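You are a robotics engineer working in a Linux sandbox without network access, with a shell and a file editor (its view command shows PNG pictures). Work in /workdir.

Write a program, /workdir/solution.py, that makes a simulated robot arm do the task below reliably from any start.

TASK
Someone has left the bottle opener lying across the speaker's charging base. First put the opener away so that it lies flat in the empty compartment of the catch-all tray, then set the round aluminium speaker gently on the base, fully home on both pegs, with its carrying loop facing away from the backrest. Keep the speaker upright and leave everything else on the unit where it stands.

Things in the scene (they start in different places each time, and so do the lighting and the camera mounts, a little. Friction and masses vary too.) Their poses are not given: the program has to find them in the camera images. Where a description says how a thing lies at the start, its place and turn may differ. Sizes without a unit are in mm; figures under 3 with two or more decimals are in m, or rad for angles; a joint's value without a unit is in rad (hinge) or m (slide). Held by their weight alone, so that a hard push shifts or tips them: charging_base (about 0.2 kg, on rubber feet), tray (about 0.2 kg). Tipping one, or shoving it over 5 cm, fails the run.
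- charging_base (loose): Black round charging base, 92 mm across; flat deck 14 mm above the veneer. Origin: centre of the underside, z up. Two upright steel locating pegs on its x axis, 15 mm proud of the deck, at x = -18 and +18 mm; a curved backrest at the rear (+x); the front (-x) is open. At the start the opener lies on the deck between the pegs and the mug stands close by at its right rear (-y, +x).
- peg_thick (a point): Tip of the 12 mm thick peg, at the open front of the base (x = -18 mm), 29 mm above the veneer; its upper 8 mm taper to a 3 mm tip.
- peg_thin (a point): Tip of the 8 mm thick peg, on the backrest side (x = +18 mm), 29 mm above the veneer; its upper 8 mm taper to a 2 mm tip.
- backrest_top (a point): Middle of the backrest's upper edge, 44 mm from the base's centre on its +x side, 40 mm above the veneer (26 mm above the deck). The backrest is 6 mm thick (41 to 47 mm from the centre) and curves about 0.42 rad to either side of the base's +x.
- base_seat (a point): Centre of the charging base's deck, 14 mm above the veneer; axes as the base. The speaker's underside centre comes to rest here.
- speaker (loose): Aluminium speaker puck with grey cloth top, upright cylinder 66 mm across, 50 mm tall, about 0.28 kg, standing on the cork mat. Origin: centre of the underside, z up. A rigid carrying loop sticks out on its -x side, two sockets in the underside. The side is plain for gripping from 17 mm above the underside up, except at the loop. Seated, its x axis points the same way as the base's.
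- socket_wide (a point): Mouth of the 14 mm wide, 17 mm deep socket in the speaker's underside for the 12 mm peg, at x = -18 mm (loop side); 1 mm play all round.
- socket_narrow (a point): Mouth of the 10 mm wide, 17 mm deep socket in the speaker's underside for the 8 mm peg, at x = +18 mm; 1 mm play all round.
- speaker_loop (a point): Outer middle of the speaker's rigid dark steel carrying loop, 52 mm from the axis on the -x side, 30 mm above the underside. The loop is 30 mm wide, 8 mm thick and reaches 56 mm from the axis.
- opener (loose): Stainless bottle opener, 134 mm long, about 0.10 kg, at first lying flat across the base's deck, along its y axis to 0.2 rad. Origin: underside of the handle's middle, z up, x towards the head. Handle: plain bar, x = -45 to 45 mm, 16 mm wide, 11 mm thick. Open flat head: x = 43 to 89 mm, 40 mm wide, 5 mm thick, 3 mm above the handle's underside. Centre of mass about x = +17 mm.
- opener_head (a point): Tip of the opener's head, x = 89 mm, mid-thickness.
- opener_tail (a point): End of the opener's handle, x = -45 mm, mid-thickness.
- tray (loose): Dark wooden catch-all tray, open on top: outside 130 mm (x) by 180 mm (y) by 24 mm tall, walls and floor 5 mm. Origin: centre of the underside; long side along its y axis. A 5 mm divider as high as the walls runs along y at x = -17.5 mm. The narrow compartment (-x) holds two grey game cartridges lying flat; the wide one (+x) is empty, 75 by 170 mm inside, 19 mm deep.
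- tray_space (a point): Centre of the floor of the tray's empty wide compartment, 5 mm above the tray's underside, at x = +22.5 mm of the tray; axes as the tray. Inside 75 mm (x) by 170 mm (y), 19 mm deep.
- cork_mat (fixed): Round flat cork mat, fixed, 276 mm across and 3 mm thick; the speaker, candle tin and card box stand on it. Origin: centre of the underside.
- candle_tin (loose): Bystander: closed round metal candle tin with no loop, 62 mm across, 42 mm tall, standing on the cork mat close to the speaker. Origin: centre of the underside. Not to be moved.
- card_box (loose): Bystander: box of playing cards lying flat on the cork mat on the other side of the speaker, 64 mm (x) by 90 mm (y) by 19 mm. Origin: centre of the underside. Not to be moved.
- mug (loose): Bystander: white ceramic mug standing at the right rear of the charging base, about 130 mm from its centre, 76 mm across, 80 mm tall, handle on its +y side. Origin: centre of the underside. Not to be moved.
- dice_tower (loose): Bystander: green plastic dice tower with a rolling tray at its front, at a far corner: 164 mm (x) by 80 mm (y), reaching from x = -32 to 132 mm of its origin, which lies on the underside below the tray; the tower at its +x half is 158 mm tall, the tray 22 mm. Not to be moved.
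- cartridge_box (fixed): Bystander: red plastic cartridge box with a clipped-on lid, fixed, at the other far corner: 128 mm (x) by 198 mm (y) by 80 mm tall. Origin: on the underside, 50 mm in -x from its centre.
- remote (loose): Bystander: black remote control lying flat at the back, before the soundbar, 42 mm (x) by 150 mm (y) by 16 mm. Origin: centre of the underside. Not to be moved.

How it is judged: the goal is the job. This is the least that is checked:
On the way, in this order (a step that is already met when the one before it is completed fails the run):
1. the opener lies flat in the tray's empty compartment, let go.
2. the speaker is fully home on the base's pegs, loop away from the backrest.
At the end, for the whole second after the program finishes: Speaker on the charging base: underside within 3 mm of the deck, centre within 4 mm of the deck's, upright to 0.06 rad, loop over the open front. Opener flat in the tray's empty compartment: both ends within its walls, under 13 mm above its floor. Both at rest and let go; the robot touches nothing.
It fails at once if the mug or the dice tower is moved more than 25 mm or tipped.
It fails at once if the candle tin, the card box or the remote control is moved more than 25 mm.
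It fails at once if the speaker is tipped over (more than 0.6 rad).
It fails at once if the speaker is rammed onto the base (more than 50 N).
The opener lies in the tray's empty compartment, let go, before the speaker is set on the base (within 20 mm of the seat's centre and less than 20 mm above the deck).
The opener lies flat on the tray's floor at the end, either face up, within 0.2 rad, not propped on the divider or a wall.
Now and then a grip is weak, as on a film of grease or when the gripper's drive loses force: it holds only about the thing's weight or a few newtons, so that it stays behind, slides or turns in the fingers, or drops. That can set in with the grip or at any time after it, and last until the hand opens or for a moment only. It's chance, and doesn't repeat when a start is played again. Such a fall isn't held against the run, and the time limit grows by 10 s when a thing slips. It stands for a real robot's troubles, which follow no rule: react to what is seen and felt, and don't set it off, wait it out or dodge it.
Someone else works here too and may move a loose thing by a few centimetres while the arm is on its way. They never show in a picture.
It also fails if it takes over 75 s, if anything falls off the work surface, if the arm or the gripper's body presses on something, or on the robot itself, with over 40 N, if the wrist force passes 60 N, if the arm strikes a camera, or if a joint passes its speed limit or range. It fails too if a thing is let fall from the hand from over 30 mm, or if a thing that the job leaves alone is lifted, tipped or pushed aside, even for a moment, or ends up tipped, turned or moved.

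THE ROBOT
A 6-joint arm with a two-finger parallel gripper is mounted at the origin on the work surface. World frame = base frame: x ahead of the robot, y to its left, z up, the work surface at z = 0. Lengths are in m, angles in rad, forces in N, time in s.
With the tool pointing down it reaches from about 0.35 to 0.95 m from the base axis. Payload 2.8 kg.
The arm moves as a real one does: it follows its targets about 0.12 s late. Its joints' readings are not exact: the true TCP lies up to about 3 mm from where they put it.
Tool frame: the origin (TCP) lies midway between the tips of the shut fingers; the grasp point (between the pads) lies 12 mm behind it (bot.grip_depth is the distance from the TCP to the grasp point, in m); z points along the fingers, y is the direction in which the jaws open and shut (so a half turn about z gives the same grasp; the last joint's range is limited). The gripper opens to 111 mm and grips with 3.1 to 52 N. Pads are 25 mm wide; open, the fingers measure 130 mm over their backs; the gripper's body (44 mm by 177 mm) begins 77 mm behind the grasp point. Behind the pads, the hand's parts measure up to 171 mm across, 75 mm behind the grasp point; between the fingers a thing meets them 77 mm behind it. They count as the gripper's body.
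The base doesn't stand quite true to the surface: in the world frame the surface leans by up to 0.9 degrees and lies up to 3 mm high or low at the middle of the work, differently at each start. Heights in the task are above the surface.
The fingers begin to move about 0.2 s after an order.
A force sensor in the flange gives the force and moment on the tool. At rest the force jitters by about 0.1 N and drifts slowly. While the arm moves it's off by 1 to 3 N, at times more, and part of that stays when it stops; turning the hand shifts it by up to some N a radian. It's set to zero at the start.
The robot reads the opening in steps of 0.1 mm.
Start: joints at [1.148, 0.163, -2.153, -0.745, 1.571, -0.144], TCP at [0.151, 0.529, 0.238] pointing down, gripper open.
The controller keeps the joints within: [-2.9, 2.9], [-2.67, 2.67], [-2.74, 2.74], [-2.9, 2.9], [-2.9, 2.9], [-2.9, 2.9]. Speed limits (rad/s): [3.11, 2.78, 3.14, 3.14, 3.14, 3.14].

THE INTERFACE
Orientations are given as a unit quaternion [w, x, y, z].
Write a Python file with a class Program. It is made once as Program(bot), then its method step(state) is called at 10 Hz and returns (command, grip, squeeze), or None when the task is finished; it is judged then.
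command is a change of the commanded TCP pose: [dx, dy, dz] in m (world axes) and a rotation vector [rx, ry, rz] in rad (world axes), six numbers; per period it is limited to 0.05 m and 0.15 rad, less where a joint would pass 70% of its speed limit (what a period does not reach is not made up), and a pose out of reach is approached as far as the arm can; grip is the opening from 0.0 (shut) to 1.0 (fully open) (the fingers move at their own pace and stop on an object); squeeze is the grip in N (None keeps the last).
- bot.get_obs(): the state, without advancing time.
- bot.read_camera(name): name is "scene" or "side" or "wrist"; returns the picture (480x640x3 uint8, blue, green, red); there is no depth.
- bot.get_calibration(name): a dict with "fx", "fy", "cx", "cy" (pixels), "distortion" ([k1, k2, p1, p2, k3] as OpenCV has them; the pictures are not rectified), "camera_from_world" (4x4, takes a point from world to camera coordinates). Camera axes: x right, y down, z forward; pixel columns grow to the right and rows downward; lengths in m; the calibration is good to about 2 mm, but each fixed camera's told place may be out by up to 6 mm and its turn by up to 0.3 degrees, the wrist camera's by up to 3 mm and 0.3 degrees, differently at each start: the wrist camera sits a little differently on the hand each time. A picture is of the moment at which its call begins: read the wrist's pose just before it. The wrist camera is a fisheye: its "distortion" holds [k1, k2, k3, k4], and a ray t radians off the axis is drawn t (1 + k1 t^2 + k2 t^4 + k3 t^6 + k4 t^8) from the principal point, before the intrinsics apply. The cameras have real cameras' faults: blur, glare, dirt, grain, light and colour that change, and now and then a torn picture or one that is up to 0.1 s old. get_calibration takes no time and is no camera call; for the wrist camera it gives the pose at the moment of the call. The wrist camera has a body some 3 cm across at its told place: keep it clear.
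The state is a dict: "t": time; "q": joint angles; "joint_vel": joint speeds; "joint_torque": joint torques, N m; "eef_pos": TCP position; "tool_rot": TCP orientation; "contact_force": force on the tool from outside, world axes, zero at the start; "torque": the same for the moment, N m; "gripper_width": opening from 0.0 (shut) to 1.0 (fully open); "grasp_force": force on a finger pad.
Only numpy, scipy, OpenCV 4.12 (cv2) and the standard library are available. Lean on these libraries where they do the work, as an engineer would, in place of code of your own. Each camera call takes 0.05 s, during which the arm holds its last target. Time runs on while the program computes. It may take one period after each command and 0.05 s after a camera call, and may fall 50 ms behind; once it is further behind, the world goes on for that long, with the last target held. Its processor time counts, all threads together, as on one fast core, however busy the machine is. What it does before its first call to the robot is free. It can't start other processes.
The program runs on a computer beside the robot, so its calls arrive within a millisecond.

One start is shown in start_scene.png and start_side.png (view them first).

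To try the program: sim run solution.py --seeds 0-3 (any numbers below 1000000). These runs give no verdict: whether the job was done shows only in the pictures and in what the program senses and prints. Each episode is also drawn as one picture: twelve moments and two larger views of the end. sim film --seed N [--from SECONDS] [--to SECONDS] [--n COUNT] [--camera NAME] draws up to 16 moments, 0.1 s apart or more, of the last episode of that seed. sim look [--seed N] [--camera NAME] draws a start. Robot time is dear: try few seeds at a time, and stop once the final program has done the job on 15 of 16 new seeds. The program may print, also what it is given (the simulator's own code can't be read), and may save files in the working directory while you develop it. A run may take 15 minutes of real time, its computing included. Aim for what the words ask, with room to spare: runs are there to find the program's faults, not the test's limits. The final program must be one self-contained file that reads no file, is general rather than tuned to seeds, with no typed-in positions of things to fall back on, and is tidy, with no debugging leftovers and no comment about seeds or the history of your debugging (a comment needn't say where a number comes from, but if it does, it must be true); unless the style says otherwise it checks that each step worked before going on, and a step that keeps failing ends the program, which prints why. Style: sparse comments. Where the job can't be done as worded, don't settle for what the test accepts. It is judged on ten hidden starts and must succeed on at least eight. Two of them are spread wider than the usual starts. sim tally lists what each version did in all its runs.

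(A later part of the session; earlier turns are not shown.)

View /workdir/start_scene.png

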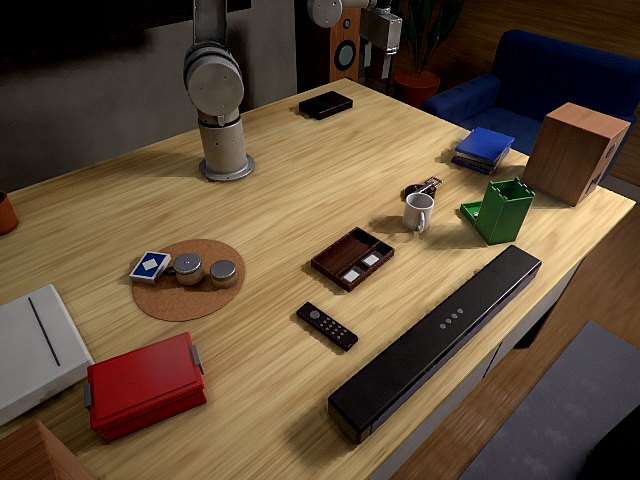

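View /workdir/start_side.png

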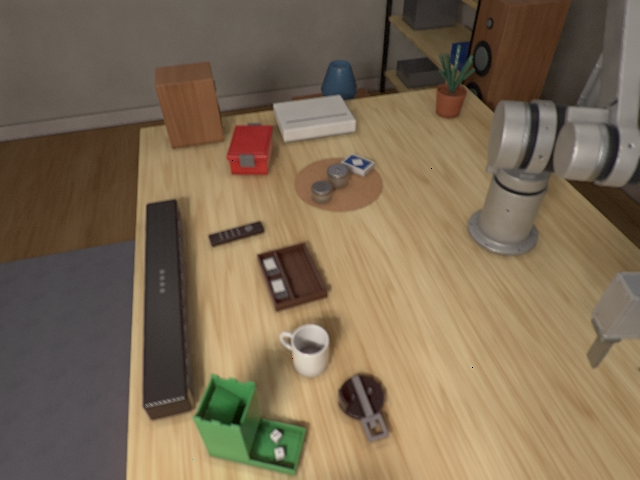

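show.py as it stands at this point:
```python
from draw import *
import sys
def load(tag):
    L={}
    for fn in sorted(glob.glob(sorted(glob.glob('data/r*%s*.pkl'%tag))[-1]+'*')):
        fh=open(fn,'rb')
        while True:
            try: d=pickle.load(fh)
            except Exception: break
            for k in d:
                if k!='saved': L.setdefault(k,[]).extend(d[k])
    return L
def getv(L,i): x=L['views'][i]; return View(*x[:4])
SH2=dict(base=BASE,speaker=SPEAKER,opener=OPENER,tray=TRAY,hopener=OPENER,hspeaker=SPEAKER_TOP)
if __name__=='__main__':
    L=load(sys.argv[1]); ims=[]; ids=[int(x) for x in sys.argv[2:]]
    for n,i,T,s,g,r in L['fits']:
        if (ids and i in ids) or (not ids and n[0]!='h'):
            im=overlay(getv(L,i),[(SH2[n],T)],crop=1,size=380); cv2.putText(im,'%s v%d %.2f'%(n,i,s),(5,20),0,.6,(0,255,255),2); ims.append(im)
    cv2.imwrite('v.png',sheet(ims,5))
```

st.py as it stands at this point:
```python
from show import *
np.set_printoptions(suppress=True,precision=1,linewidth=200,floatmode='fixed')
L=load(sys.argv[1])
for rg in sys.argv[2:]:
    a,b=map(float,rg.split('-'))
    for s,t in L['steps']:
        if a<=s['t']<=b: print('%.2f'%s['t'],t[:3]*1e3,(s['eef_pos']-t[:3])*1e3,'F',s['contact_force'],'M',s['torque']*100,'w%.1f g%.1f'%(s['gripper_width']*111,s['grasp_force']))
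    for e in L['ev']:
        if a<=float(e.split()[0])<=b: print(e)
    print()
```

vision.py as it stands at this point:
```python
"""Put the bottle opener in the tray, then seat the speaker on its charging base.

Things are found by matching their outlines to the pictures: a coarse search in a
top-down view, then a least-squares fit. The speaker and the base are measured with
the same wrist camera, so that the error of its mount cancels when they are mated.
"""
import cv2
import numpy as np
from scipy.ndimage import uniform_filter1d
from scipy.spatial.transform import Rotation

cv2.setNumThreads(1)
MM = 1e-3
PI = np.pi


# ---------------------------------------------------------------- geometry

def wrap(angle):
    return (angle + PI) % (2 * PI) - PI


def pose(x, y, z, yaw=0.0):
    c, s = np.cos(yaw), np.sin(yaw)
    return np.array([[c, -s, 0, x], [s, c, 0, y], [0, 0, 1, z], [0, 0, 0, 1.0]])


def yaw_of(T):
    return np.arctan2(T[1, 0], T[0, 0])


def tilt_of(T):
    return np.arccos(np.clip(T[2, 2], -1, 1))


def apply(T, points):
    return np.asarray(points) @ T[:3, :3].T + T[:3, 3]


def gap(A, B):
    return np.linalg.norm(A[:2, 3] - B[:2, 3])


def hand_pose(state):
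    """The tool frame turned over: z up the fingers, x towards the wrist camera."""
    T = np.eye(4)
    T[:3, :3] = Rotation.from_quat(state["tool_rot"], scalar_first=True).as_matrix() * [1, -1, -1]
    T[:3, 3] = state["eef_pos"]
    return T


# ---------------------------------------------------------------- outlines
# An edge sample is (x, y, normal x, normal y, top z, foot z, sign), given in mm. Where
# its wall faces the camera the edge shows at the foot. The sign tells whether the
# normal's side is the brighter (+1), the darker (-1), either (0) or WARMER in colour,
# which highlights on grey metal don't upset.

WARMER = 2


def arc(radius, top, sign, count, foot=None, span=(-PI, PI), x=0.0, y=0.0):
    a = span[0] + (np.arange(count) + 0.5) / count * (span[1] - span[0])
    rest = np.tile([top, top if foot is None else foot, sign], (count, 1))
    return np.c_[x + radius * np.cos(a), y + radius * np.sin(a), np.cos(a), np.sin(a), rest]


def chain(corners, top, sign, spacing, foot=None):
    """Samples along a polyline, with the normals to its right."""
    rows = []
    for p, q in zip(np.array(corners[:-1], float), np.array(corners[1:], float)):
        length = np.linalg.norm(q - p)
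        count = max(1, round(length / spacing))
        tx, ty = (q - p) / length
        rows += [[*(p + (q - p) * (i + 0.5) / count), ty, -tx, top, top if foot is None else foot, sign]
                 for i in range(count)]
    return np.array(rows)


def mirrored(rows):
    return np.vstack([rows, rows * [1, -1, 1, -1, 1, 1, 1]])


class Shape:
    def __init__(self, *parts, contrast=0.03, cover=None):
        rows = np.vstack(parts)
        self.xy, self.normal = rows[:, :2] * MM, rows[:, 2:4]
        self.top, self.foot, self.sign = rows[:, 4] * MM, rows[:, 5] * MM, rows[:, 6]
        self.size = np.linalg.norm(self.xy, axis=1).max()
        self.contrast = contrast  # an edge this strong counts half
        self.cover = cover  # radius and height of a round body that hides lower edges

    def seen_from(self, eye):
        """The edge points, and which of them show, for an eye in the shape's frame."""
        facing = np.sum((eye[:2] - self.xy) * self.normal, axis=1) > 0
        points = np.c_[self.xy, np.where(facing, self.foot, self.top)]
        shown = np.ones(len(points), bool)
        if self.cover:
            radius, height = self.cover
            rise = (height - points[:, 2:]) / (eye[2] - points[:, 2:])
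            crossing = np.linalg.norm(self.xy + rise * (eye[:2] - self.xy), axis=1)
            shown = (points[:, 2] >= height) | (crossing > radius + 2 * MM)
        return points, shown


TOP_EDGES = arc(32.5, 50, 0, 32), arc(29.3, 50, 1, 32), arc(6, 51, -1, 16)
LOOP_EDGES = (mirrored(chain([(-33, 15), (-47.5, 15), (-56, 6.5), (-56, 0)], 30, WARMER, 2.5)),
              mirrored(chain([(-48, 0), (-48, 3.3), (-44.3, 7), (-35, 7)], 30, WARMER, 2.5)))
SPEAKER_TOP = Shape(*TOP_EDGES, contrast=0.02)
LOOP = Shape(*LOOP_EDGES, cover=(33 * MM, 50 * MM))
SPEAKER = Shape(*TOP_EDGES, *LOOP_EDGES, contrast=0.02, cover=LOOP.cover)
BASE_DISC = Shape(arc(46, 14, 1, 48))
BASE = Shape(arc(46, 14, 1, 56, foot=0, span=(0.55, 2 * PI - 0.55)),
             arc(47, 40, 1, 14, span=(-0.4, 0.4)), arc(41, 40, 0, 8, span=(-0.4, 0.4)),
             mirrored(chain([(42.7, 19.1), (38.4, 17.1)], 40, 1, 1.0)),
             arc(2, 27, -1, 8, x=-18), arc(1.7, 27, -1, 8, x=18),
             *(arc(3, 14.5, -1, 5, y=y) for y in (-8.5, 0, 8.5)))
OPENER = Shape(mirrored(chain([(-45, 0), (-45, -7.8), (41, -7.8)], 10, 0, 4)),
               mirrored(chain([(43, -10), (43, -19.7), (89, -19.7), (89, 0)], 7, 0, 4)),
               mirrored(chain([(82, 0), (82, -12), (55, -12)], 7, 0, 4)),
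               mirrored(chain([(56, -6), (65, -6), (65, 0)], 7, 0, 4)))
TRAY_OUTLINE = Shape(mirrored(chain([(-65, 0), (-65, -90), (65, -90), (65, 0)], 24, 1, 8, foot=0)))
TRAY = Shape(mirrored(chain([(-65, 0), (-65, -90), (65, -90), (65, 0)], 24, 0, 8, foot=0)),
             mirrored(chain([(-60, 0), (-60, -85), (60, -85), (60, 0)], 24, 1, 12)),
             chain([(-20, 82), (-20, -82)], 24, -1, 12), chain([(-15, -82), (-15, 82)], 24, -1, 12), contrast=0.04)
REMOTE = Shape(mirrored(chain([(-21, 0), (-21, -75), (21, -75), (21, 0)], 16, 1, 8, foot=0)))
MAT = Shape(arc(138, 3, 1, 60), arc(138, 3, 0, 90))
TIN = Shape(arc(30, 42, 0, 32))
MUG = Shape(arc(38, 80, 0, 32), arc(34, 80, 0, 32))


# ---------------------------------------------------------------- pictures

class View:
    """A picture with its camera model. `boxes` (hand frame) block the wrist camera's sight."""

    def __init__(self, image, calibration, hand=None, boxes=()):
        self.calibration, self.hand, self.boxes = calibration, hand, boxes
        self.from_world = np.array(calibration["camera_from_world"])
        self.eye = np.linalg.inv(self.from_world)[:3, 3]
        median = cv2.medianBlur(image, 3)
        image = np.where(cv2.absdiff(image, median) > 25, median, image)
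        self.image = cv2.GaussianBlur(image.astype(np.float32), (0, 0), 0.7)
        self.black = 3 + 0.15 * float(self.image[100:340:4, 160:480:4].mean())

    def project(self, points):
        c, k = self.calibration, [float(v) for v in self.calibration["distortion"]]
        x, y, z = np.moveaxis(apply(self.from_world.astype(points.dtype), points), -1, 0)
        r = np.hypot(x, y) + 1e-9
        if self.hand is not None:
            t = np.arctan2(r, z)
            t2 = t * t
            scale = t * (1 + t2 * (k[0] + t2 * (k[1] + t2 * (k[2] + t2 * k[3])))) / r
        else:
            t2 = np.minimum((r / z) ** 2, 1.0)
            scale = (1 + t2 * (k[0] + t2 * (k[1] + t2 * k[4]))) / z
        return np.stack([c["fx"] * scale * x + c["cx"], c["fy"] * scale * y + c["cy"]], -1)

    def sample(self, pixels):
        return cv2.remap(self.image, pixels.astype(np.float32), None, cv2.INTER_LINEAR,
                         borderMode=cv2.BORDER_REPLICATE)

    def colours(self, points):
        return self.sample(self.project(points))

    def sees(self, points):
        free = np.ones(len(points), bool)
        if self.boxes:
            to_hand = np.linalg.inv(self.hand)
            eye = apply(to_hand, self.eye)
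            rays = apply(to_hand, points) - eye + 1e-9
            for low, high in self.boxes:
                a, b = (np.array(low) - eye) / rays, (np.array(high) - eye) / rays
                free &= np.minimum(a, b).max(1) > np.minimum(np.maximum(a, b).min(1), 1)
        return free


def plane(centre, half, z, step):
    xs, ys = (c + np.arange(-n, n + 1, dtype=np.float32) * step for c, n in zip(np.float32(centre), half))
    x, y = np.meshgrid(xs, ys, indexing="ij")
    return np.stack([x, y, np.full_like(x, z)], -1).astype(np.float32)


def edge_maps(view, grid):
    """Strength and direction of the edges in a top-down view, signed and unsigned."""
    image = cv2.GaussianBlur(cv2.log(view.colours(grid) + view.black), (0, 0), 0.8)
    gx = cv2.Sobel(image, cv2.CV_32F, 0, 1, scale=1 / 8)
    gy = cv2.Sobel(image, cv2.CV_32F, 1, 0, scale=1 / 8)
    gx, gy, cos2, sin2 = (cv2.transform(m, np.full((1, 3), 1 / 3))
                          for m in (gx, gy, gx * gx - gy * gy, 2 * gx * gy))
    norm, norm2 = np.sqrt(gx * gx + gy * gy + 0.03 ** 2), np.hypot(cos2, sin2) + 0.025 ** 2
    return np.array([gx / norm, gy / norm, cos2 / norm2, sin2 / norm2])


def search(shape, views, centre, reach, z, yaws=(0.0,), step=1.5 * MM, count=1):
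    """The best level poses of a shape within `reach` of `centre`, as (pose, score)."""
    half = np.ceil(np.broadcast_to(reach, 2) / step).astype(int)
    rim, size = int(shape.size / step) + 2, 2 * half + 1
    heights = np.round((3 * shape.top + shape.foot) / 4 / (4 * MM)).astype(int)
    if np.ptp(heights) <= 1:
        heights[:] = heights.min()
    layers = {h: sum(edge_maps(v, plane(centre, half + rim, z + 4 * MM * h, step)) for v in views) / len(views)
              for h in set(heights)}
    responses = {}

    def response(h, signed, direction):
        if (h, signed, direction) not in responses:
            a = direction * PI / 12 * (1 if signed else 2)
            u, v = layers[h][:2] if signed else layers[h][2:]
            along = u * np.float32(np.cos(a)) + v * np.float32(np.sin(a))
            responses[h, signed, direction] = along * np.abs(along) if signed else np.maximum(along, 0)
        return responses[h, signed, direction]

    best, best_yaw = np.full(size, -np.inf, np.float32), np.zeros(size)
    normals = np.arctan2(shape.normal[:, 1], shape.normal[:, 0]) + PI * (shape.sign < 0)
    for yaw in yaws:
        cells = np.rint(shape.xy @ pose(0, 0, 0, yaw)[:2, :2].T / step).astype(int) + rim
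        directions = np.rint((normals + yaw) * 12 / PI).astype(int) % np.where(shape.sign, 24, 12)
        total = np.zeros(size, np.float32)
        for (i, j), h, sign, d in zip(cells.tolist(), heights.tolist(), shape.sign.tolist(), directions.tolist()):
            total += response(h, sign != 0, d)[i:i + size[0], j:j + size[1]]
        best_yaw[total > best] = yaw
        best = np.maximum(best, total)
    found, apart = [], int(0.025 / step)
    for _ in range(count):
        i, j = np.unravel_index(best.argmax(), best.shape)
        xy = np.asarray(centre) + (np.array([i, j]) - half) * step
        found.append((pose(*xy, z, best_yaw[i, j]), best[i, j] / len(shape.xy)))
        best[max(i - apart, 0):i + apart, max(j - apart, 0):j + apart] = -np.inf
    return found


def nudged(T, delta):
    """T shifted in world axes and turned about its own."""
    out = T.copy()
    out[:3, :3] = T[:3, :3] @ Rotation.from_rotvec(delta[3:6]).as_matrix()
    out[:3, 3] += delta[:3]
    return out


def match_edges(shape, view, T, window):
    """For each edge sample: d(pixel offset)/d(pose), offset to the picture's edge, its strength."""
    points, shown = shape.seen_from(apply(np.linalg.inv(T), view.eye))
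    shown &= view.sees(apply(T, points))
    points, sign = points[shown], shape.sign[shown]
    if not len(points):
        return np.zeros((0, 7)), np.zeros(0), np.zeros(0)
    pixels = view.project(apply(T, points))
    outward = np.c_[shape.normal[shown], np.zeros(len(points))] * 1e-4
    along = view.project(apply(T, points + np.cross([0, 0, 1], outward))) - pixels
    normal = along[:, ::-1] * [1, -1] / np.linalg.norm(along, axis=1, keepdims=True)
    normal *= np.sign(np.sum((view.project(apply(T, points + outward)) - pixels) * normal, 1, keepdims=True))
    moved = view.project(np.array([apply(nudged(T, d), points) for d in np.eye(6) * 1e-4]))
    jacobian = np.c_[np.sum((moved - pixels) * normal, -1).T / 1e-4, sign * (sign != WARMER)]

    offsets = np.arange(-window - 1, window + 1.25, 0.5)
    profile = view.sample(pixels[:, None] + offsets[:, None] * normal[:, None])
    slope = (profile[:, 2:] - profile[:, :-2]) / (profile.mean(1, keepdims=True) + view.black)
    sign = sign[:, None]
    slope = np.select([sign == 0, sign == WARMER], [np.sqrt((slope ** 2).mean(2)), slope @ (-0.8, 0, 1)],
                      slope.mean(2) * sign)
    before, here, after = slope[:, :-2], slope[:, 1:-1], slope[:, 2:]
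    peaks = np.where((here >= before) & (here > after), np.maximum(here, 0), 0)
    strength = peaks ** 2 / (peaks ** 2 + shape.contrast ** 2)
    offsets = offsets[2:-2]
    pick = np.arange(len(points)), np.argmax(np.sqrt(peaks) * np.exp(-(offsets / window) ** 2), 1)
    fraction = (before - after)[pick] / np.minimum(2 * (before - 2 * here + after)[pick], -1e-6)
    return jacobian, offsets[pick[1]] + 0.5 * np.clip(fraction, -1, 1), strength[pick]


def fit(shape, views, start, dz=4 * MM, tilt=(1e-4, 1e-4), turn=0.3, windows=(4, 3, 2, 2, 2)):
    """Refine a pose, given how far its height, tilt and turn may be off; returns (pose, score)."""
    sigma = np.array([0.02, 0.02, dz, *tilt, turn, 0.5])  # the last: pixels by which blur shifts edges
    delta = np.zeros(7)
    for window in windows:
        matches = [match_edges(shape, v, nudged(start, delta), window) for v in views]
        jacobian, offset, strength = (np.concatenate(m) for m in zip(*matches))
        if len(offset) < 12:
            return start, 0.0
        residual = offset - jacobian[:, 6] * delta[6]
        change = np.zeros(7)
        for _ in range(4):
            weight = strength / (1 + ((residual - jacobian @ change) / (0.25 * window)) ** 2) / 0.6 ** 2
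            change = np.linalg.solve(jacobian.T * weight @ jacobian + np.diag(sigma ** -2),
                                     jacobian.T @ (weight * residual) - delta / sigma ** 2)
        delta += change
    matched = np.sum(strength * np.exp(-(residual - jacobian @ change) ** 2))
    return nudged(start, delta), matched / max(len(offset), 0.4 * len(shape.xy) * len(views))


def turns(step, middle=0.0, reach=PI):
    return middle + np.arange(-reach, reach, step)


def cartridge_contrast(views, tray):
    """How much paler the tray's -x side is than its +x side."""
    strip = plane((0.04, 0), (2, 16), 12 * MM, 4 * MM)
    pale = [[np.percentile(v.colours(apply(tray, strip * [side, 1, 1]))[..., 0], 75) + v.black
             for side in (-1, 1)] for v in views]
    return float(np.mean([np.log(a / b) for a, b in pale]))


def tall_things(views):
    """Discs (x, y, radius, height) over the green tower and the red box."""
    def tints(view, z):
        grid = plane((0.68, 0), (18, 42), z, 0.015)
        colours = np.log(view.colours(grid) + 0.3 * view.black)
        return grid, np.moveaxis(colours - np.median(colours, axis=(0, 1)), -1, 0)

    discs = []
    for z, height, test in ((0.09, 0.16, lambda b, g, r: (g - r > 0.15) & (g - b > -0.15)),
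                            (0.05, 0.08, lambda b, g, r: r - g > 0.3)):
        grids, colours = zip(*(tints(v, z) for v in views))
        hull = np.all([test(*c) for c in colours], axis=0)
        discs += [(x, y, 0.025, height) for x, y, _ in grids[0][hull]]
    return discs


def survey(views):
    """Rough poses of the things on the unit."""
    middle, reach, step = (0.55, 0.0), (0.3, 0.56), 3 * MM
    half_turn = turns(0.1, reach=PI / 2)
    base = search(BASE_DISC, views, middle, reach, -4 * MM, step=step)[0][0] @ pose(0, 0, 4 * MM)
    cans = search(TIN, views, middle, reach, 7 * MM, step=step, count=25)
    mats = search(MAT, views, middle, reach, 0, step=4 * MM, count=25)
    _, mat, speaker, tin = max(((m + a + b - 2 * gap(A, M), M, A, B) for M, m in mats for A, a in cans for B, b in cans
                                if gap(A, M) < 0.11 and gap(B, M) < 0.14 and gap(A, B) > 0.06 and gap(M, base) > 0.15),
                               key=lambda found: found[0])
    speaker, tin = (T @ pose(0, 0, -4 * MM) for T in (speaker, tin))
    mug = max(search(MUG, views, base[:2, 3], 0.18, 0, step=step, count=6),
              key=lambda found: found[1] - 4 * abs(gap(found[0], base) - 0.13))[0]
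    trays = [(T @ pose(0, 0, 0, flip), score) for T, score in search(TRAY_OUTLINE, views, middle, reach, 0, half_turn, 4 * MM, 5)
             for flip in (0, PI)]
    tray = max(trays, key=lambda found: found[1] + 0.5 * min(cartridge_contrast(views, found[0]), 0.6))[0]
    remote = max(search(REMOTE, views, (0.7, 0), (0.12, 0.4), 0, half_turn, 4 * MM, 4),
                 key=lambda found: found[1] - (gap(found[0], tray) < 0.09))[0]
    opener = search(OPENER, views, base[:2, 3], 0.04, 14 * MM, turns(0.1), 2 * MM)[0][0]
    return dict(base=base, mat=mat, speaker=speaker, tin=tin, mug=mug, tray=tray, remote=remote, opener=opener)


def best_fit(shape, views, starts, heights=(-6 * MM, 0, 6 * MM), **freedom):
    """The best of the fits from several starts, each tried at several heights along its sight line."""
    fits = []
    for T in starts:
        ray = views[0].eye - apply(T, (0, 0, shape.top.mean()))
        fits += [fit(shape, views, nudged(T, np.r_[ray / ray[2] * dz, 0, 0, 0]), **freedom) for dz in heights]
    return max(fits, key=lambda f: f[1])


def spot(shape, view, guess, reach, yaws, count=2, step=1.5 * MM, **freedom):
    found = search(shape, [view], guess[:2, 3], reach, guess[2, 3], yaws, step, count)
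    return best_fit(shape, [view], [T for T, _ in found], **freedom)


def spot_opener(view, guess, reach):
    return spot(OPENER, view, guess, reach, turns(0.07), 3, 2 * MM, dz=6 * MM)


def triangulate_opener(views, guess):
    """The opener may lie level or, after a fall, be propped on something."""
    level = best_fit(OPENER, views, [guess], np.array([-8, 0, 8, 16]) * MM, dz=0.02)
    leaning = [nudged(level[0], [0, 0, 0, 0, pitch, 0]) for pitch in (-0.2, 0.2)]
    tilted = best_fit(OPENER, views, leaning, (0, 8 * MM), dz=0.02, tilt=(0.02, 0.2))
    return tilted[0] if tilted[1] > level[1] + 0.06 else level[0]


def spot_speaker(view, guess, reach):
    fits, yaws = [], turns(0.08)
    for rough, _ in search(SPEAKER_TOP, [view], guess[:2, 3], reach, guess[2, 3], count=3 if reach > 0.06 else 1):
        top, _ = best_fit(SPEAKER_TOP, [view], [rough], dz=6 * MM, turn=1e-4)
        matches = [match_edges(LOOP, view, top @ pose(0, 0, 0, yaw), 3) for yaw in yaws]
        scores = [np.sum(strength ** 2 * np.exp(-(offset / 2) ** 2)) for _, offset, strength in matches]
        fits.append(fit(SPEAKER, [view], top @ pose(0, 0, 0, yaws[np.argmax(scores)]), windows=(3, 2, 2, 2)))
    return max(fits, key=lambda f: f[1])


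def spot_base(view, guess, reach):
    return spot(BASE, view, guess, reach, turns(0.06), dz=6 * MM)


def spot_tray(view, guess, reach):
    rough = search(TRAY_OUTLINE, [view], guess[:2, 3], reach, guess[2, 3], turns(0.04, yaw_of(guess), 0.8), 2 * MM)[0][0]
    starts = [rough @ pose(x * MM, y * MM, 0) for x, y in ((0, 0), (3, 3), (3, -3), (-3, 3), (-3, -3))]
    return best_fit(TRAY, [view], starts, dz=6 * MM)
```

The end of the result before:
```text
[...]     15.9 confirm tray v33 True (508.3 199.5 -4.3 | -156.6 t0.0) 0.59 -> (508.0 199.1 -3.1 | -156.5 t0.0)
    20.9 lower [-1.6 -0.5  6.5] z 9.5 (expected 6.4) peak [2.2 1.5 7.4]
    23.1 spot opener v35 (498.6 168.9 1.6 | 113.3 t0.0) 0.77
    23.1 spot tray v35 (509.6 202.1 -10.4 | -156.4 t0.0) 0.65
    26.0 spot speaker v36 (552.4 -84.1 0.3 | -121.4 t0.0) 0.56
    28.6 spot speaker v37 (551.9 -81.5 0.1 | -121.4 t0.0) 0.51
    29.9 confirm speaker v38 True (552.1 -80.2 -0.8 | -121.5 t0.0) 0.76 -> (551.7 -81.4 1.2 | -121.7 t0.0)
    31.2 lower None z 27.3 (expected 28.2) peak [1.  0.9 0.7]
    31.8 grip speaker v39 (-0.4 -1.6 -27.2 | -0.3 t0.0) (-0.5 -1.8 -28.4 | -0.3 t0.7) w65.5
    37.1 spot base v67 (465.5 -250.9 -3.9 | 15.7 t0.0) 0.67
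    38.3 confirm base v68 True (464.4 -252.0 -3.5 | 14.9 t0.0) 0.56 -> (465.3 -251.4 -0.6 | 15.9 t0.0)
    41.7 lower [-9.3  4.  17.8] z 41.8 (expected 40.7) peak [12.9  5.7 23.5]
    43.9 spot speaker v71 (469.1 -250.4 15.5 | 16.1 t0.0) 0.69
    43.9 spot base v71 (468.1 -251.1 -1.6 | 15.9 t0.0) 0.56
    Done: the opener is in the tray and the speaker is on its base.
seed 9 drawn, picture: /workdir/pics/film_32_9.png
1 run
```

```bash
cd /workdir; python3 show.py 224465; cp v.png v2.png; python3 show.py 224455 33 34 36 59 60 61 62 63 64 74 75 76 77 ; python3 st.py 224455 31.9-37.2; python3 -c "
from show import *
L=load('224465'); cv2.imwrite('v3.png',np.hstack([L['views'][i][0] for i in (1,2,3)]))"
```

View /workdir/v2.png

View /workdir/v3.png

View /workdir/v.png

```text
31.97 [454.1 394.2  69.4] [ 0.2 -0.2  5.0] F [-1.7  7.5 -3.2] M [ 1.2 -2.4 -9.8] w65.5 g40.0
32.07 [454.1 394.2  64.4] [ 0.2 -0.4  6.2] F [-2.0  7.0 -2.7] M [-1.3 -1.7 -9.4] w65.5 g40.0
32.17 [454.1 394.2  59.4] [ 0.2 -0.4  5.4] F [-2.5  6.5 -3.4] M [ 0.5 -0.0 -8.4] w65.5 g40.0
32.27 [454.1 394.2  58.2] [-0.1 -0.7  0.8] F [-1.7  6.8 -3.5] M [ 0.1  0.5 -9.9] w65.5 g40.0
32.37 [454.1 394.2  57.0] [-0.2 -0.7 -0.4] F [-2.6  6.7 -3.4] M [ 0.7  1.8 -8.3] w65.5 g40.0
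32.47 [454.1 394.2  55.8] [ 0.4 -0.3  1.1] F [-3.4  6.3 -3.6] M [-0.3  0.1 -8.0] w65.5 g40.0
32.57 [454.1 394.2  54.6] [ 0.8 -0.1  2.2] F [-3.5  6.5 -3.4] M [ 0.3 -0.1 -7.3] w65.5 g40.0
32.67 [454.1 394.2  53.4] [ 0.7 -0.1  2.1] F [-3.8  7.0 -3.4] M [ 0.1  0.3 -7.2] w65.5 g40.0
32.77 [454.1 394.2  52.2] [ 0.6 -0.2  1.8] F [-2.6  6.0 -3.0] M [-0.4  1.6 -8.0] w65.5 g40.0
32.87 [454.1 394.2  51.0] [ 0.5 -0.2  1.6] F [-2.5  6.1 -3.6] M [-0.2  1.3 -7.0] w65.5 g40.0
32.97 [454.1 394.2  49.8] [ 0.5 -0.2  1.6] F [-2.8  6.3 -3.0] M [ 0.7  0.9 -7.4] w65.5 g40.0
33.07 [454.1 394.2  48.6] [ 0.8 -0.1  2.1] F [-2.8  6.8  0.2] M [-5.5 -2.7 -8.8] w70.3 g0.0
33.17 [454.1 394.2  47.4] [ 0.6 -0.2  2.0] F [-2.1  6.8  0.1] M [ 0.3  0.1 -9.3] w71.4 g0.0
33.27 [454.1 394.2  46.2] [ 0.5 -0.2  1.9] F [-2.5  6.4 -0.1] M [-0.4  1.5 -8.0] w71.6 g0.0
33.37 [454.1 394.2  45.0] [0.6 0.0 2.2] F [-10.6   5.7  15.2] M [ -6.2 158.6  -5.4] w65.4 g40.0
33.47 [454.1 394.2  48.7] [ 1.0  0.2 -1.5] F [-19.3  -3.2  28.7] M [-226.7  325.8  -17.8] w65.4 g40.0
33.57 [454.1 394.2  49.5] [ 1.0  0.1 -2.3] F [-17.3  -2.3  24.4] M [-198.2  289.7  -15.7] w65.4 g40.0
33.67 [454.1 394.2  50.3] [ 0.9  0.2 -3.0] F [-2.4  8.6  1.8] M [37.0 -5.7 -9.1] w65.4 g40.0
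33.77 [454.1 394.2  51.1] [ 0.3 -0.3 -3.7] F [-1.9  6.9 -2.9] M [ 21.1 -10.7  -6.5] w65.4 g40.0
33.87 [454.1 394.2  48.7] [ 0.2 -0.4  0.1] F [-1.8  6.5 -2.9] M [ 0.2 -1.1 -8.6] w65.4 g40.0
34.12 [453.3 394.1  49.5] [ 0.5 -0.5 -0.7] F [-0.6  6.9 -2.5] M [ 16.0 -23.6  -7.2] w65.4 g40.0
34.22 [452.6 394.0  50.2] [-0.1 -0.4 -1.9] F [-1.6  6.7 -3.5] M [ -0.2 -25.9  -8.5] w65.4 g40.0
34.32 [452.6 394.0  50.2] [-1.0 -0.2 -1.2] F [-1.5  7.1 -3.0] M [ -3.9 -20.0  -8.8] w65.4 g40.0
34.42 [452.6 394.0  50.2] [-1.0  0.2 -0.2] F [-2.4  6.9 -3.1] M [ -3.8 -12.3  -7.9] w65.4 g40.0
34.52 [452.6 394.0  49.0] [-0.9  0.3  1.3] F [-2.2  7.0 -3.2] M [ -5.6 -10.7  -9.0] w65.4 g40.0
34.62 [452.6 394.0  47.8] [-0.9  0.3  2.5] F [-2.3  7.1 -3.1] M [-4.5 -9.6 -8.2] w65.4 g40.0
34.72 [452.6 394.0  46.6] [-0.9  0.3  3.6] F [-2.2  7.1 -2.9] M [ -6.3 -10.3  -9.1] w65.4 g40.0
34.82 [452.6 394.0  45.4] [-0.6  0.5  4.2] F [-2.3  7.1 -2.7] M [ 0.9 -1.6 -8.4] w65.4 g40.0
34.92 [452.6 394.0  44.2] [-0.8  0.3  3.0] F [-7.7  0.8 16.2] M [-125.0  110.9   -7.9] w65.4 g40.0
35.02 [452.6 394.0  48.7] [-0.1  0.7 -1.6] F [-19.9  -8.6  38.2] M [-344.2  347.6  -18.9] w65.4 g40.0
35.12 [452.6 394.0  49.5] [-0.2  0.7 -2.3] F [-4.4  5.5  3.5] M [-35.0  49.7 -12.0] w65.4 g40.0
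35.22 [452.6 394.0  50.3] [-0.6  0.5 -3.0] F [0.4 8.5 1.9] M [ 39.7 -47.5 -10.8] w65.4 g40.0
35.32 [452.6 394.0  51.1] [-1.4 -0.1 -3.7] F [-1.3  6.3 -3.7] M [  0.4 -22.5  -7.9] w65.4 g40.0
35.42 [452.6 394.0  48.7] [-1.3  0.0  0.2] F [-2.7  7.2 -2.0] M [ 1.7  0.5 -8.3] w65.4 g40.0
35.67 [452.1 393.4  49.5] [-0.8  0.6 -0.5] F [-2.5  6.9 -2.8] M [ 0.1  0.6 -8.9] w65.4 g40.0
35.77 [451.6 392.9  50.2] [-0.3  1.2 -1.2] F [-2.5  7.0 -3.1] M [ 0.4  0.6 -8.5] w65.4 g40.0
35.87 [451.6 392.9  50.2] [-0.2  1.2 -1.1] F [-2.6  6.9 -3.2] M [ 0.4  1.3 -9.5] w65.4 g40.0
35.97 [451.6 392.9  50.2] [-0.2  1.2 -0.5] F [-2.4  7.4 -3.6] M [ 0.8 -0.1 -9.7] w65.4 g40.0
36.07 [451.6 392.9  50.2] [-0.7  0.9 -0.3] F [-1.8  7.4 -3.1] M [  4.5 -21.5  -9.3] w65.4 g40.0
36.17 [451.6 392.9  49.0] [-0.8  0.8  1.0] F [-1.4  7.8 -3.1] M [  9.7 -25.7  -9.2] w65.4 g40.0
36.27 [451.6 392.9  47.8] [-0.8  0.8  2.3] F [-2.3  7.3 -3.3] M [  1.9 -10.2  -9.2] w65.4 g40.0
36.37 [451.6 392.9  46.6] [-0.1  1.3  4.4] F [-2.2  6.9 -3.1] M [-0.6  0.2 -8.2] w65.4 g40.0
36.47 [451.6 392.9  45.4] [0.3 1.6 5.3] F [-2.7  6.9 -3.6] M [ 0.2 -0.5 -8.8] w65.4 g40.0
36.57 [451.6 392.9  44.2] [0.2 0.8 3.9] F [-3.1  6.9 -3.5] M [-0.7 -1.1 -8.9] w65.4 g40.0
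36.67 [451.6 392.9  43.0] [1.1 0.9 4.1] F [-18.7  -0.8  30.7] M [-174.4  322.3  -13.5] w65.4 g40.0
36.77 [451.6 392.9  48.7] [ 1.4  1.0 -1.5] F [-24.3  -6.4  40.8] M [-299.4  430.9  -21.6] w65.4 g40.0
36.87 [451.6 392.9  49.5] [ 0.9  0.8 -2.1] F [-2.3  9.2  1.1] M [53.7 -9.8 -9.3] w65.4 g40.0
36.97 [451.6 392.9  48.7] [ 0.2  0.3 -1.3] F [-0.8  7.7 -0.1] M [ 34.9 -27.8  -7.5] w65.4 g40.0
32.8 INJECT drop
33.9 lower [-7.6 -0.9 18.6] z 48.8 (expected 39.4) peak [16.9  9.9 32.2]
34.0 .track speaker v63 True False 1.2mm 0.033 0.56
35.4 lower [-5.3 -6.2 19.3] z 48.9 (expected 39.4) peak [17.5 15.5 41.4]
35.6 .track speaker v64 True False 2.7mm 0.018 0.58
37.0 lower [-16.9  -8.2  33.8] z 47.4 (expected 39.4) peak [22.5 13.8 43.9]
37.1 .track speaker v65 True False 3.3mm 0.044 0.59
```

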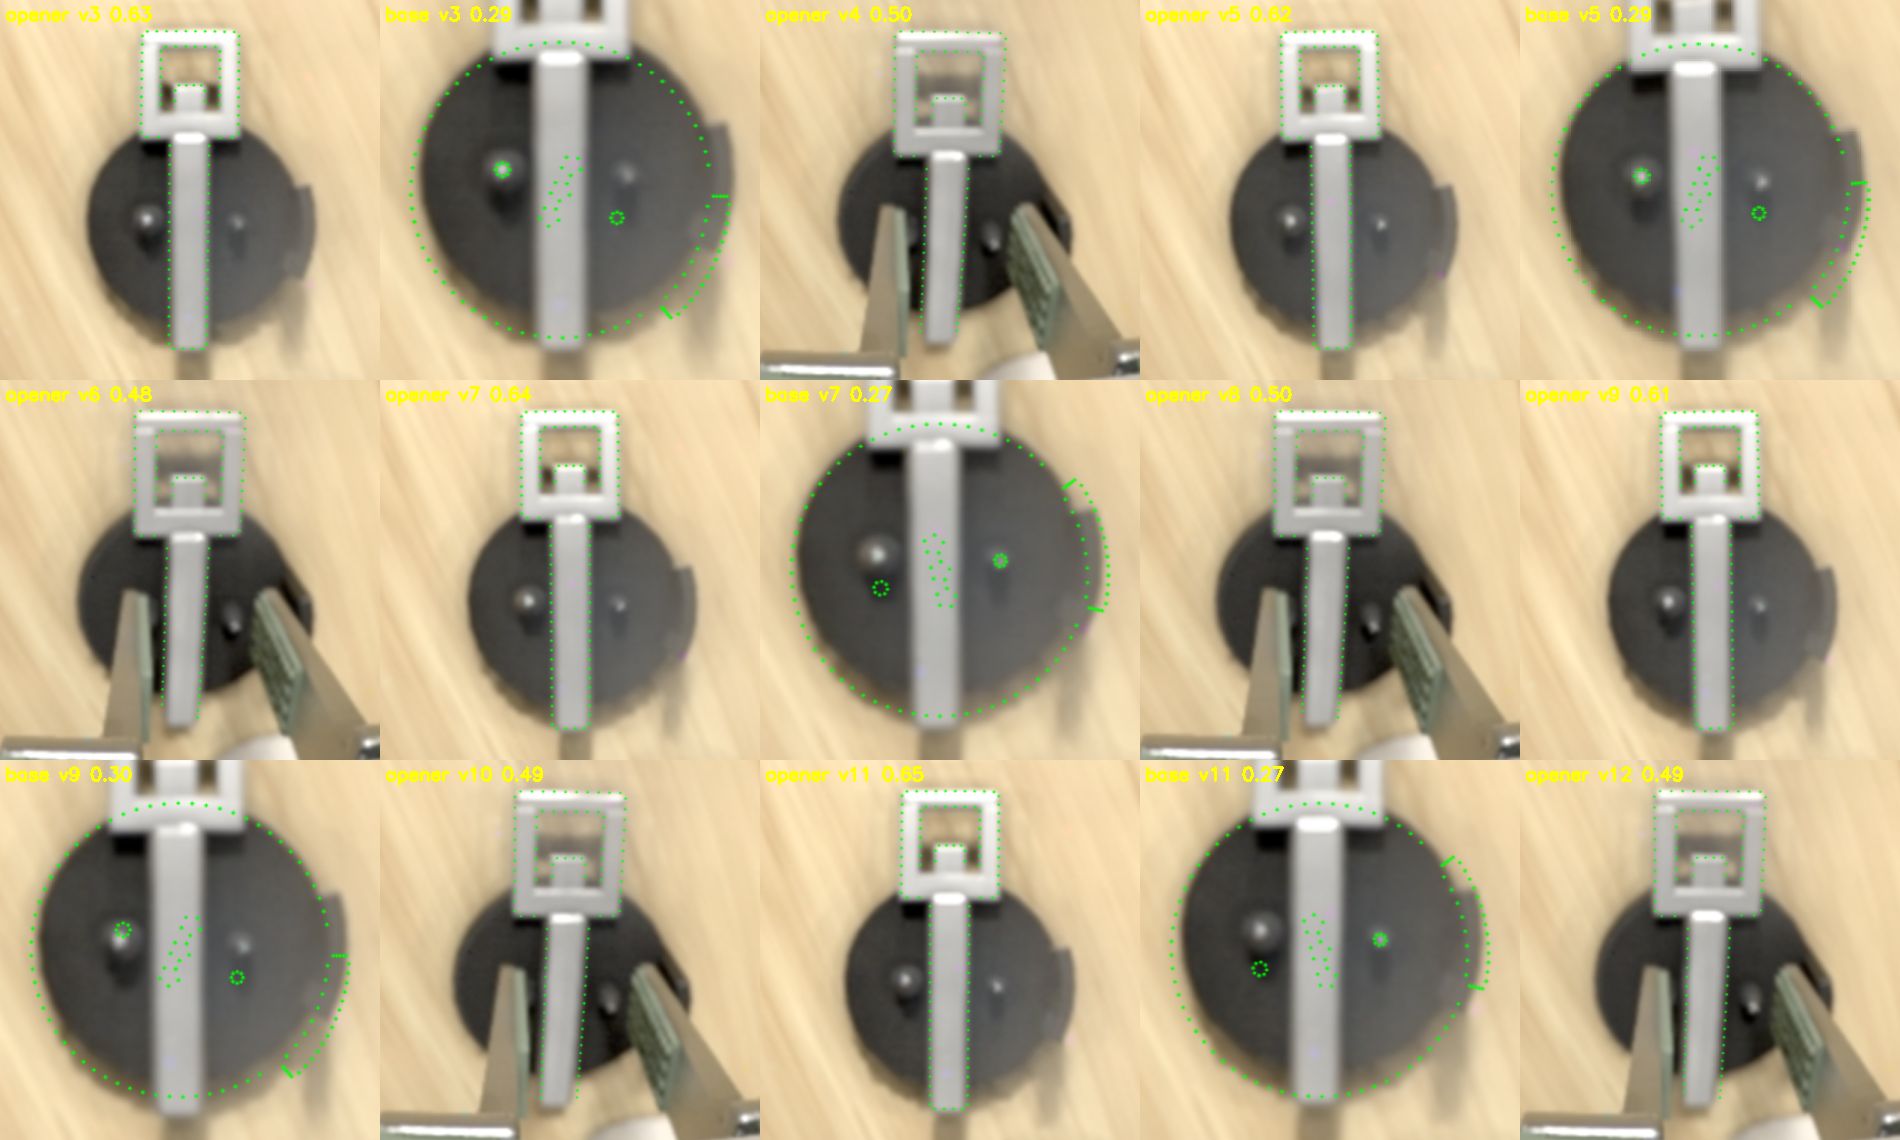

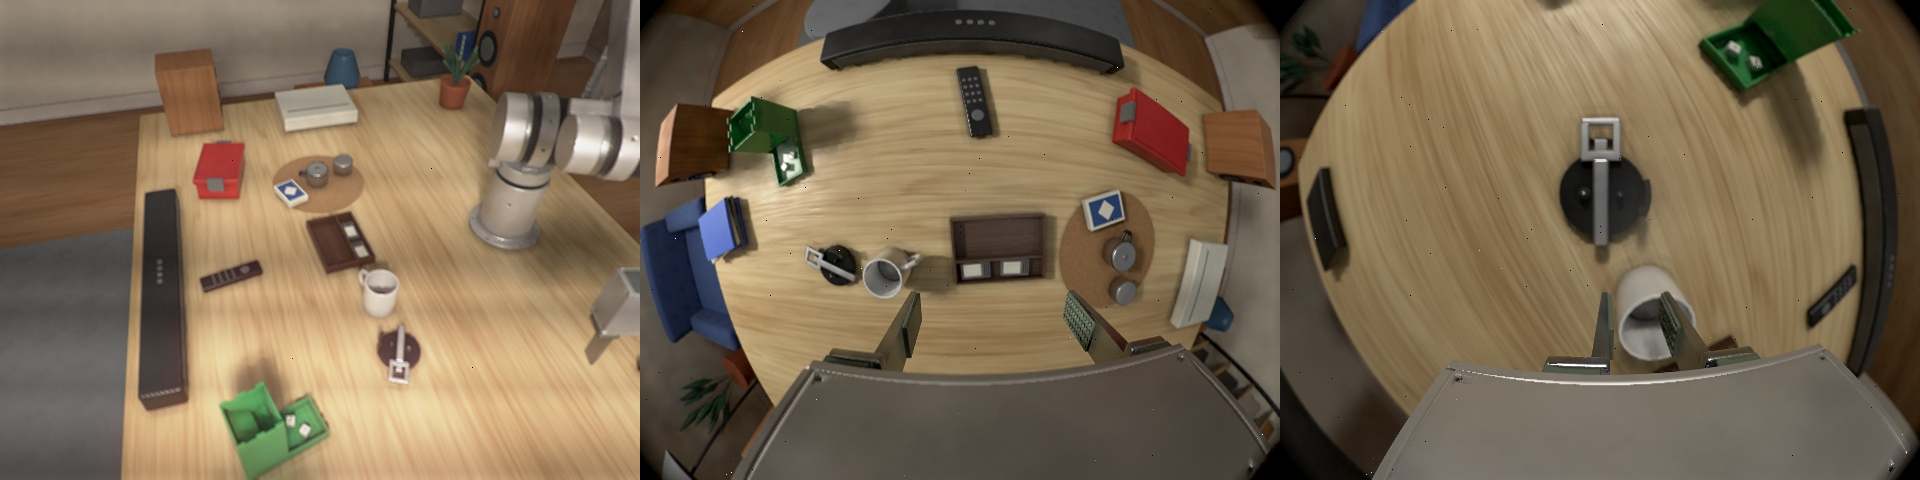

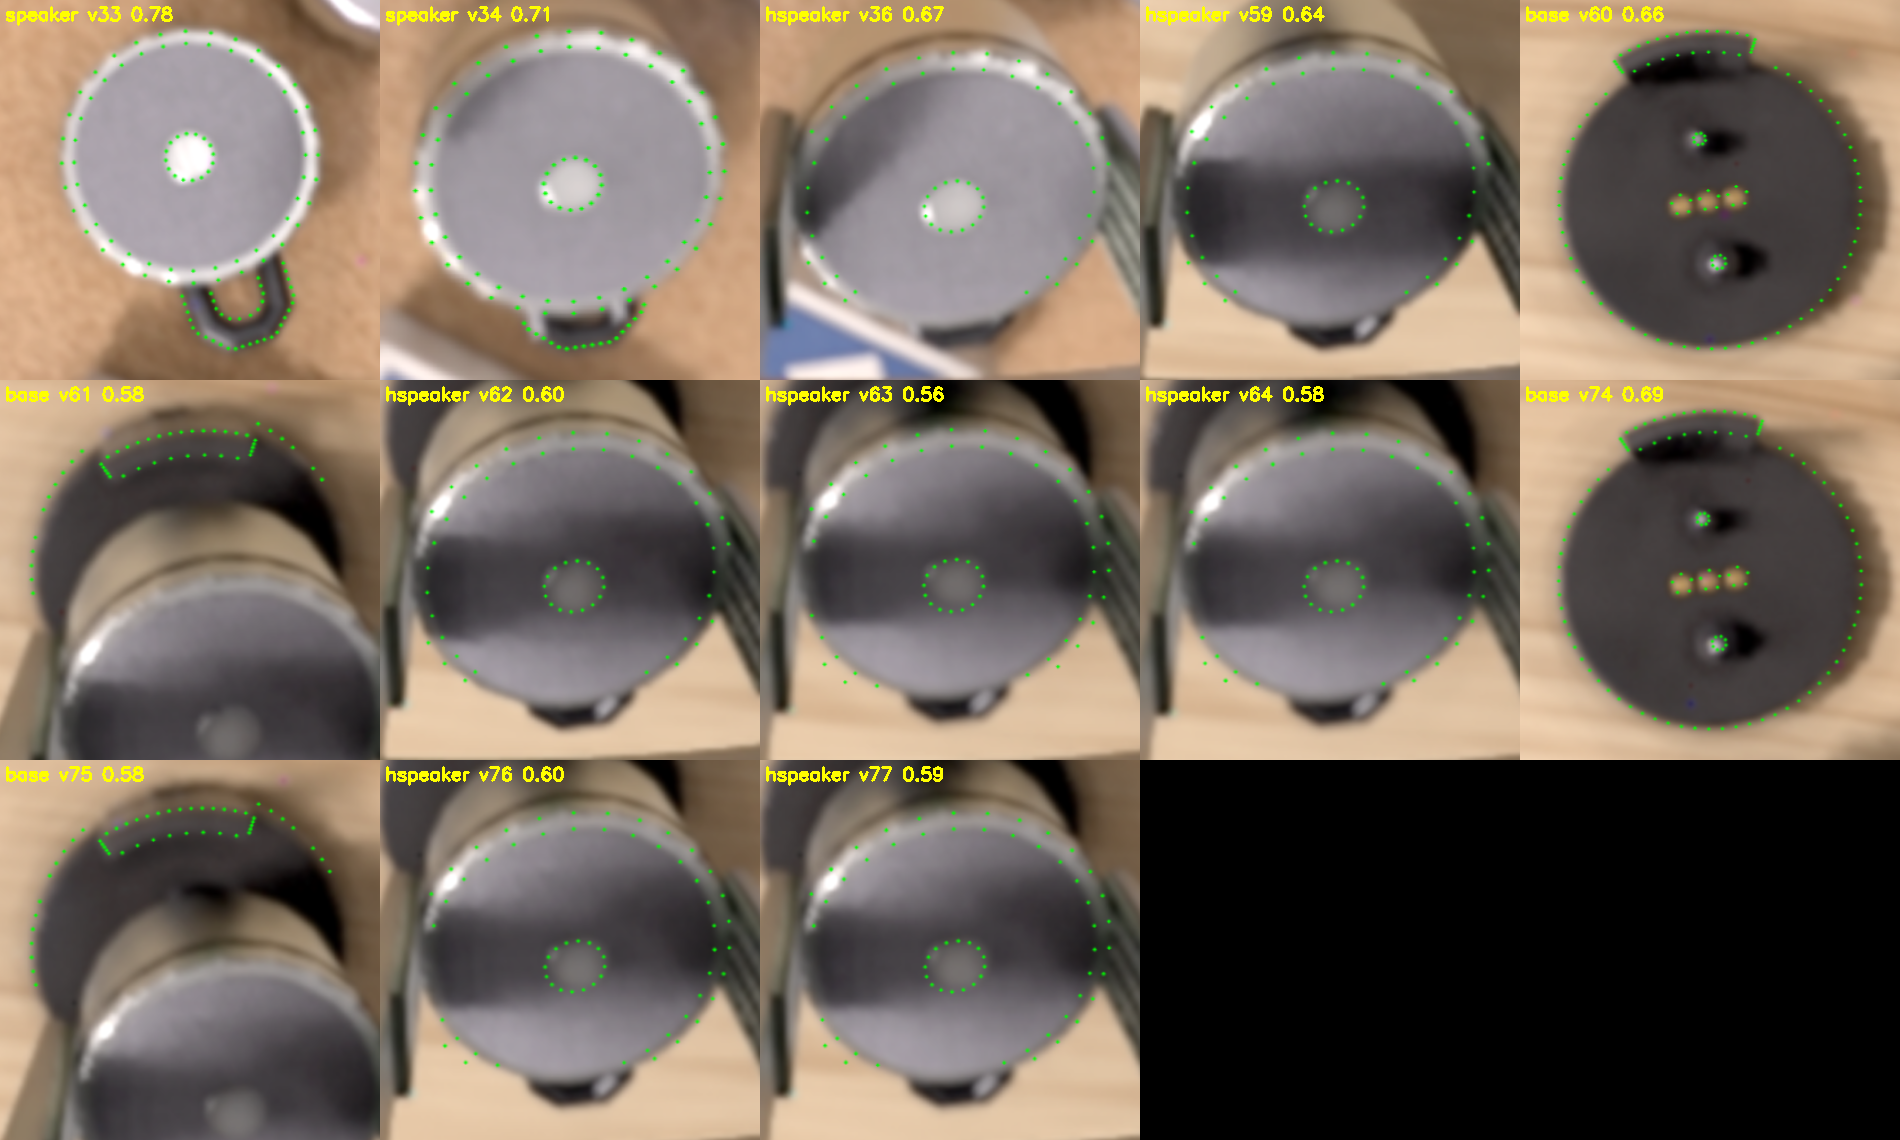

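```bash
cd /workdir; python3 - <<'E'
def sub(s,a,b):
    assert s.count(a)==1,(s.count(a),a); return s.replace(a,b)
s=open('/workdir/vision.py').read()
a=s.index("BASE_DISC ="); b=s.index("OPENER = Shape")
s=s[:a]+'''FITTING_EDGES = (arc(47, 40, 1, 14, span=(-0.4, 0.4)), arc(41, 40, 0, 8, span=(-0.4, 0.4)),
                 mirrored(chain([(42.7, 19.1), (38.4, 17.1)], 40, 1, 1.0)),
                 arc(2, 27, -1, 8, x=-18), arc(1.7, 27, -1, 8, x=18),
                 *(arc(3, 14.5, -1, 5, y=y) for y in (-8.5, 0, 8.5)))
BASE_DISC = Shape(arc(46, 14, 1, 56, foot=0), contrast=0.06)
FITTINGS = Shape(*FITTING_EDGES)  # the base's backrest, peg tips and three contacts
BASE = Shape(arc(46, 14, 1, 56, foot=0, span=(0.55, 2 * PI - 0.55)), *FITTING_EDGES)
'''+s[b:]
a=s.index("def spot(shape"); b=s.index("def triangulate_opener")
s=s[:a]+'''def spot_opener(view, guess, reach):
    found = search(OPENER, [view], guess[:2, 3], reach, guess[2, 3], turns(0.07), 2 * MM, 3)
    return best_fit(OPENER, [view], [T for T, _ in found], dz=6 * MM)


'''+s[b:]
a=s.index("def spot_speaker"); b=s.index("def spot_tray")
s=s[:a]+'''def spot_round(body, marks, whole, view, guess, reach):
    """Find a round body first, then the turn at which its marks match."""
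    fits, yaws = [], turns(0.08)
    for rough, _ in search(body, [view], guess[:2, 3], reach, guess[2, 3], count=3 if reach > 0.1 else 1):
        centred, _ = best_fit(body, [view], [rough], dz=6 * MM, turn=1e-4)
        matches = [match_edges(marks, view, centred @ pose(0, 0, 0, yaw), 3) for yaw in yaws]
        scores = np.array([np.sum(strength ** 2 * np.exp(-(offset / 2) ** 2)) for _, offset, strength in matches])
        starts = [centred @ pose(0, 0, 0, yaw) for yaw in yaws[np.argsort(-scores)[:4]]]
        fits.append(best_fit(whole, [view], starts, [0], windows=(3, 2, 2, 2)))
    return max(fits, key=lambda f: f[1])


def spot_speaker(view, guess, reach):
    return spot_round(SPEAKER_TOP, LOOP, SPEAKER, view, guess, reach)


def spot_base(view, guess, reach):
    return spot_round(BASE_DISC, FITTINGS, BASE, view, guess, reach)


'''+s[b:]
s=sub(s,"reach, -4 * MM, step=step)[0][0] @ pose(0, 0, 4 * MM)","reach, 0, step=step)[0][0]")
open('/workdir/vision.py','w').write(s)
E
cat > t7.py <<'E'
from show import *
ims=[]
for fn in sorted(glob.glob('data/r*.pkl')):
    t=fn[6:-4]; L=load(t)
    for n,i,T,s,g,r in [x for x in L.get('fits',[]) if x[0]=='base' and x[4] is not None][:5]:
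        v=getv(L,i); t0=time.process_time(); T2,s2=spot_base(v,g,r); t0=time.process_time()-t0
        d=gap(T,T2)>.0007 or abs(wrap(yaw_of(T)-yaw_of(T2)))>.02 or s2<.5
        if d: print(t,i,f(T),'%.2f'%s,f(T2),'%.2f'%s2,'%.2fs'%t0); ims.append(overlay(v,[(BASE,T2)],crop=1,size=380))
cv2.imwrite('v.png',sheet(ims,5))
E
python3 t7.py
cat > t8.py <<'E'
from show import *
L=load('224455'); H={x[1]:x[2] for x in L['fits'] if x[0]=='hspeaker'}
v=getv(L,36); ref=np.linalg.inv(v.hand)@H[36]
np.set_printoptions(precision=2)
for i in (36,45,55,62,63,64,76):
    v=getv(L,i); out=[];o2=[]
    for dz in range(0,18,2):
        T0=v.hand@pose(0,0,-dz*MM)@ref
        T,s=fit(SPEAKER_TOP,[v],T0,tilt=(.01,.1),turn=.01,windows=(4,2,2)); out.append('%.0f:%.2f'%((np.linalg.inv(v.hand)@T)[2,3]*1e3,s))
        _,o,st=match_edges(SPEAKER_TOP,v,T0,2); o2.append(np.mean(st*np.exp(-o**2)))
    print(i,*out,np.array(o2))
E
python3 t8.py
```

View /workdir/v.png

```text
224465_305483 3 (408.1 291.7 -7.8 | -46.9 t0.0) 0.29 (412.0 288.5 0.3 | 99.2 t0.0) 0.33 0.20s
224465_305483 5 (412.6 290.4 -1.3 | -42.1 t0.0) 0.29 (414.7 293.0 -8.7 | -26.1 t0.0) 0.58 0.17s
224465_305483 7 (413.5 289.0 -2.5 | -10.5 t0.0) 0.27 (415.8 288.4 6.6 | -115.9 t0.0) 0.31 0.17s
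224465_305483 9 (413.2 291.2 -4.4 | -46.4 t0.0) 0.30 (414.9 292.9 -9.1 | -26.3 t0.0) 0.60 0.17s
224465_305483 11 (413.1 288.8 1.6 | -8.7 t0.0) 0.27 (415.5 292.6 -9.4 | -26.3 t0.0) 0.57 0.17s
36 -27:0.67 -27:0.67 -27:0.67 -26:0.64 -35:0.23 -33:0.23 -35:0.20 -41:0.19 -43:0.19 [0.64 0.32 0.19 0.21 0.13 0.11 0.18 0.16 0.1 ]
45 -26:0.56 -27:0.57 -26:0.45 -27:0.36 -34:0.34 -31:0.29 -33:0.26 -40:0.25 -43:0.26 [0.55 0.34 0.23 0.22 0.18 0.16 0.24 0.19 0.12]
55 -27:0.65 -27:0.66 -27:0.66 -27:0.36 -29:0.34 -35:0.26 -39:0.25 -40:0.28 -40:0.27 [0.57 0.38 0.25 0.26 0.21 0.21 0.24 0.21 0.2 ]
62 -27:0.60 -27:0.62 -27:0.51 -26:0.41 -30:0.32 -33:0.29 -37:0.26 -40:0.27 -40:0.25 [0.54 0.41 0.27 0.26 0.21 0.19 0.24 0.22 0.17]
63 -28:0.51 -29:0.57 -32:0.53 -32:0.51 -33:0.50 -32:0.50 -34:0.39 -35:0.35 -39:0.29 [0.21 0.27 0.33 0.44 0.36 0.27 0.19 0.14 0.22]
64 -33:0.39 -29:0.56 -32:0.52 -33:0.49 -33:0.50 -33:0.51 -33:0.46 -35:0.35 -40:0.29 [0.21 0.26 0.31 0.45 0.36 0.27 0.18 0.16 0.21]
76 -29:0.56 -29:0.57 -32:0.54 -33:0.51 -34:0.49 -34:0.49 -33:0.37 -36:0.32 -45:0.27 [0.23 0.3  0.34 0.45 0.32 0.32 0.2  0.18 0.25]
```

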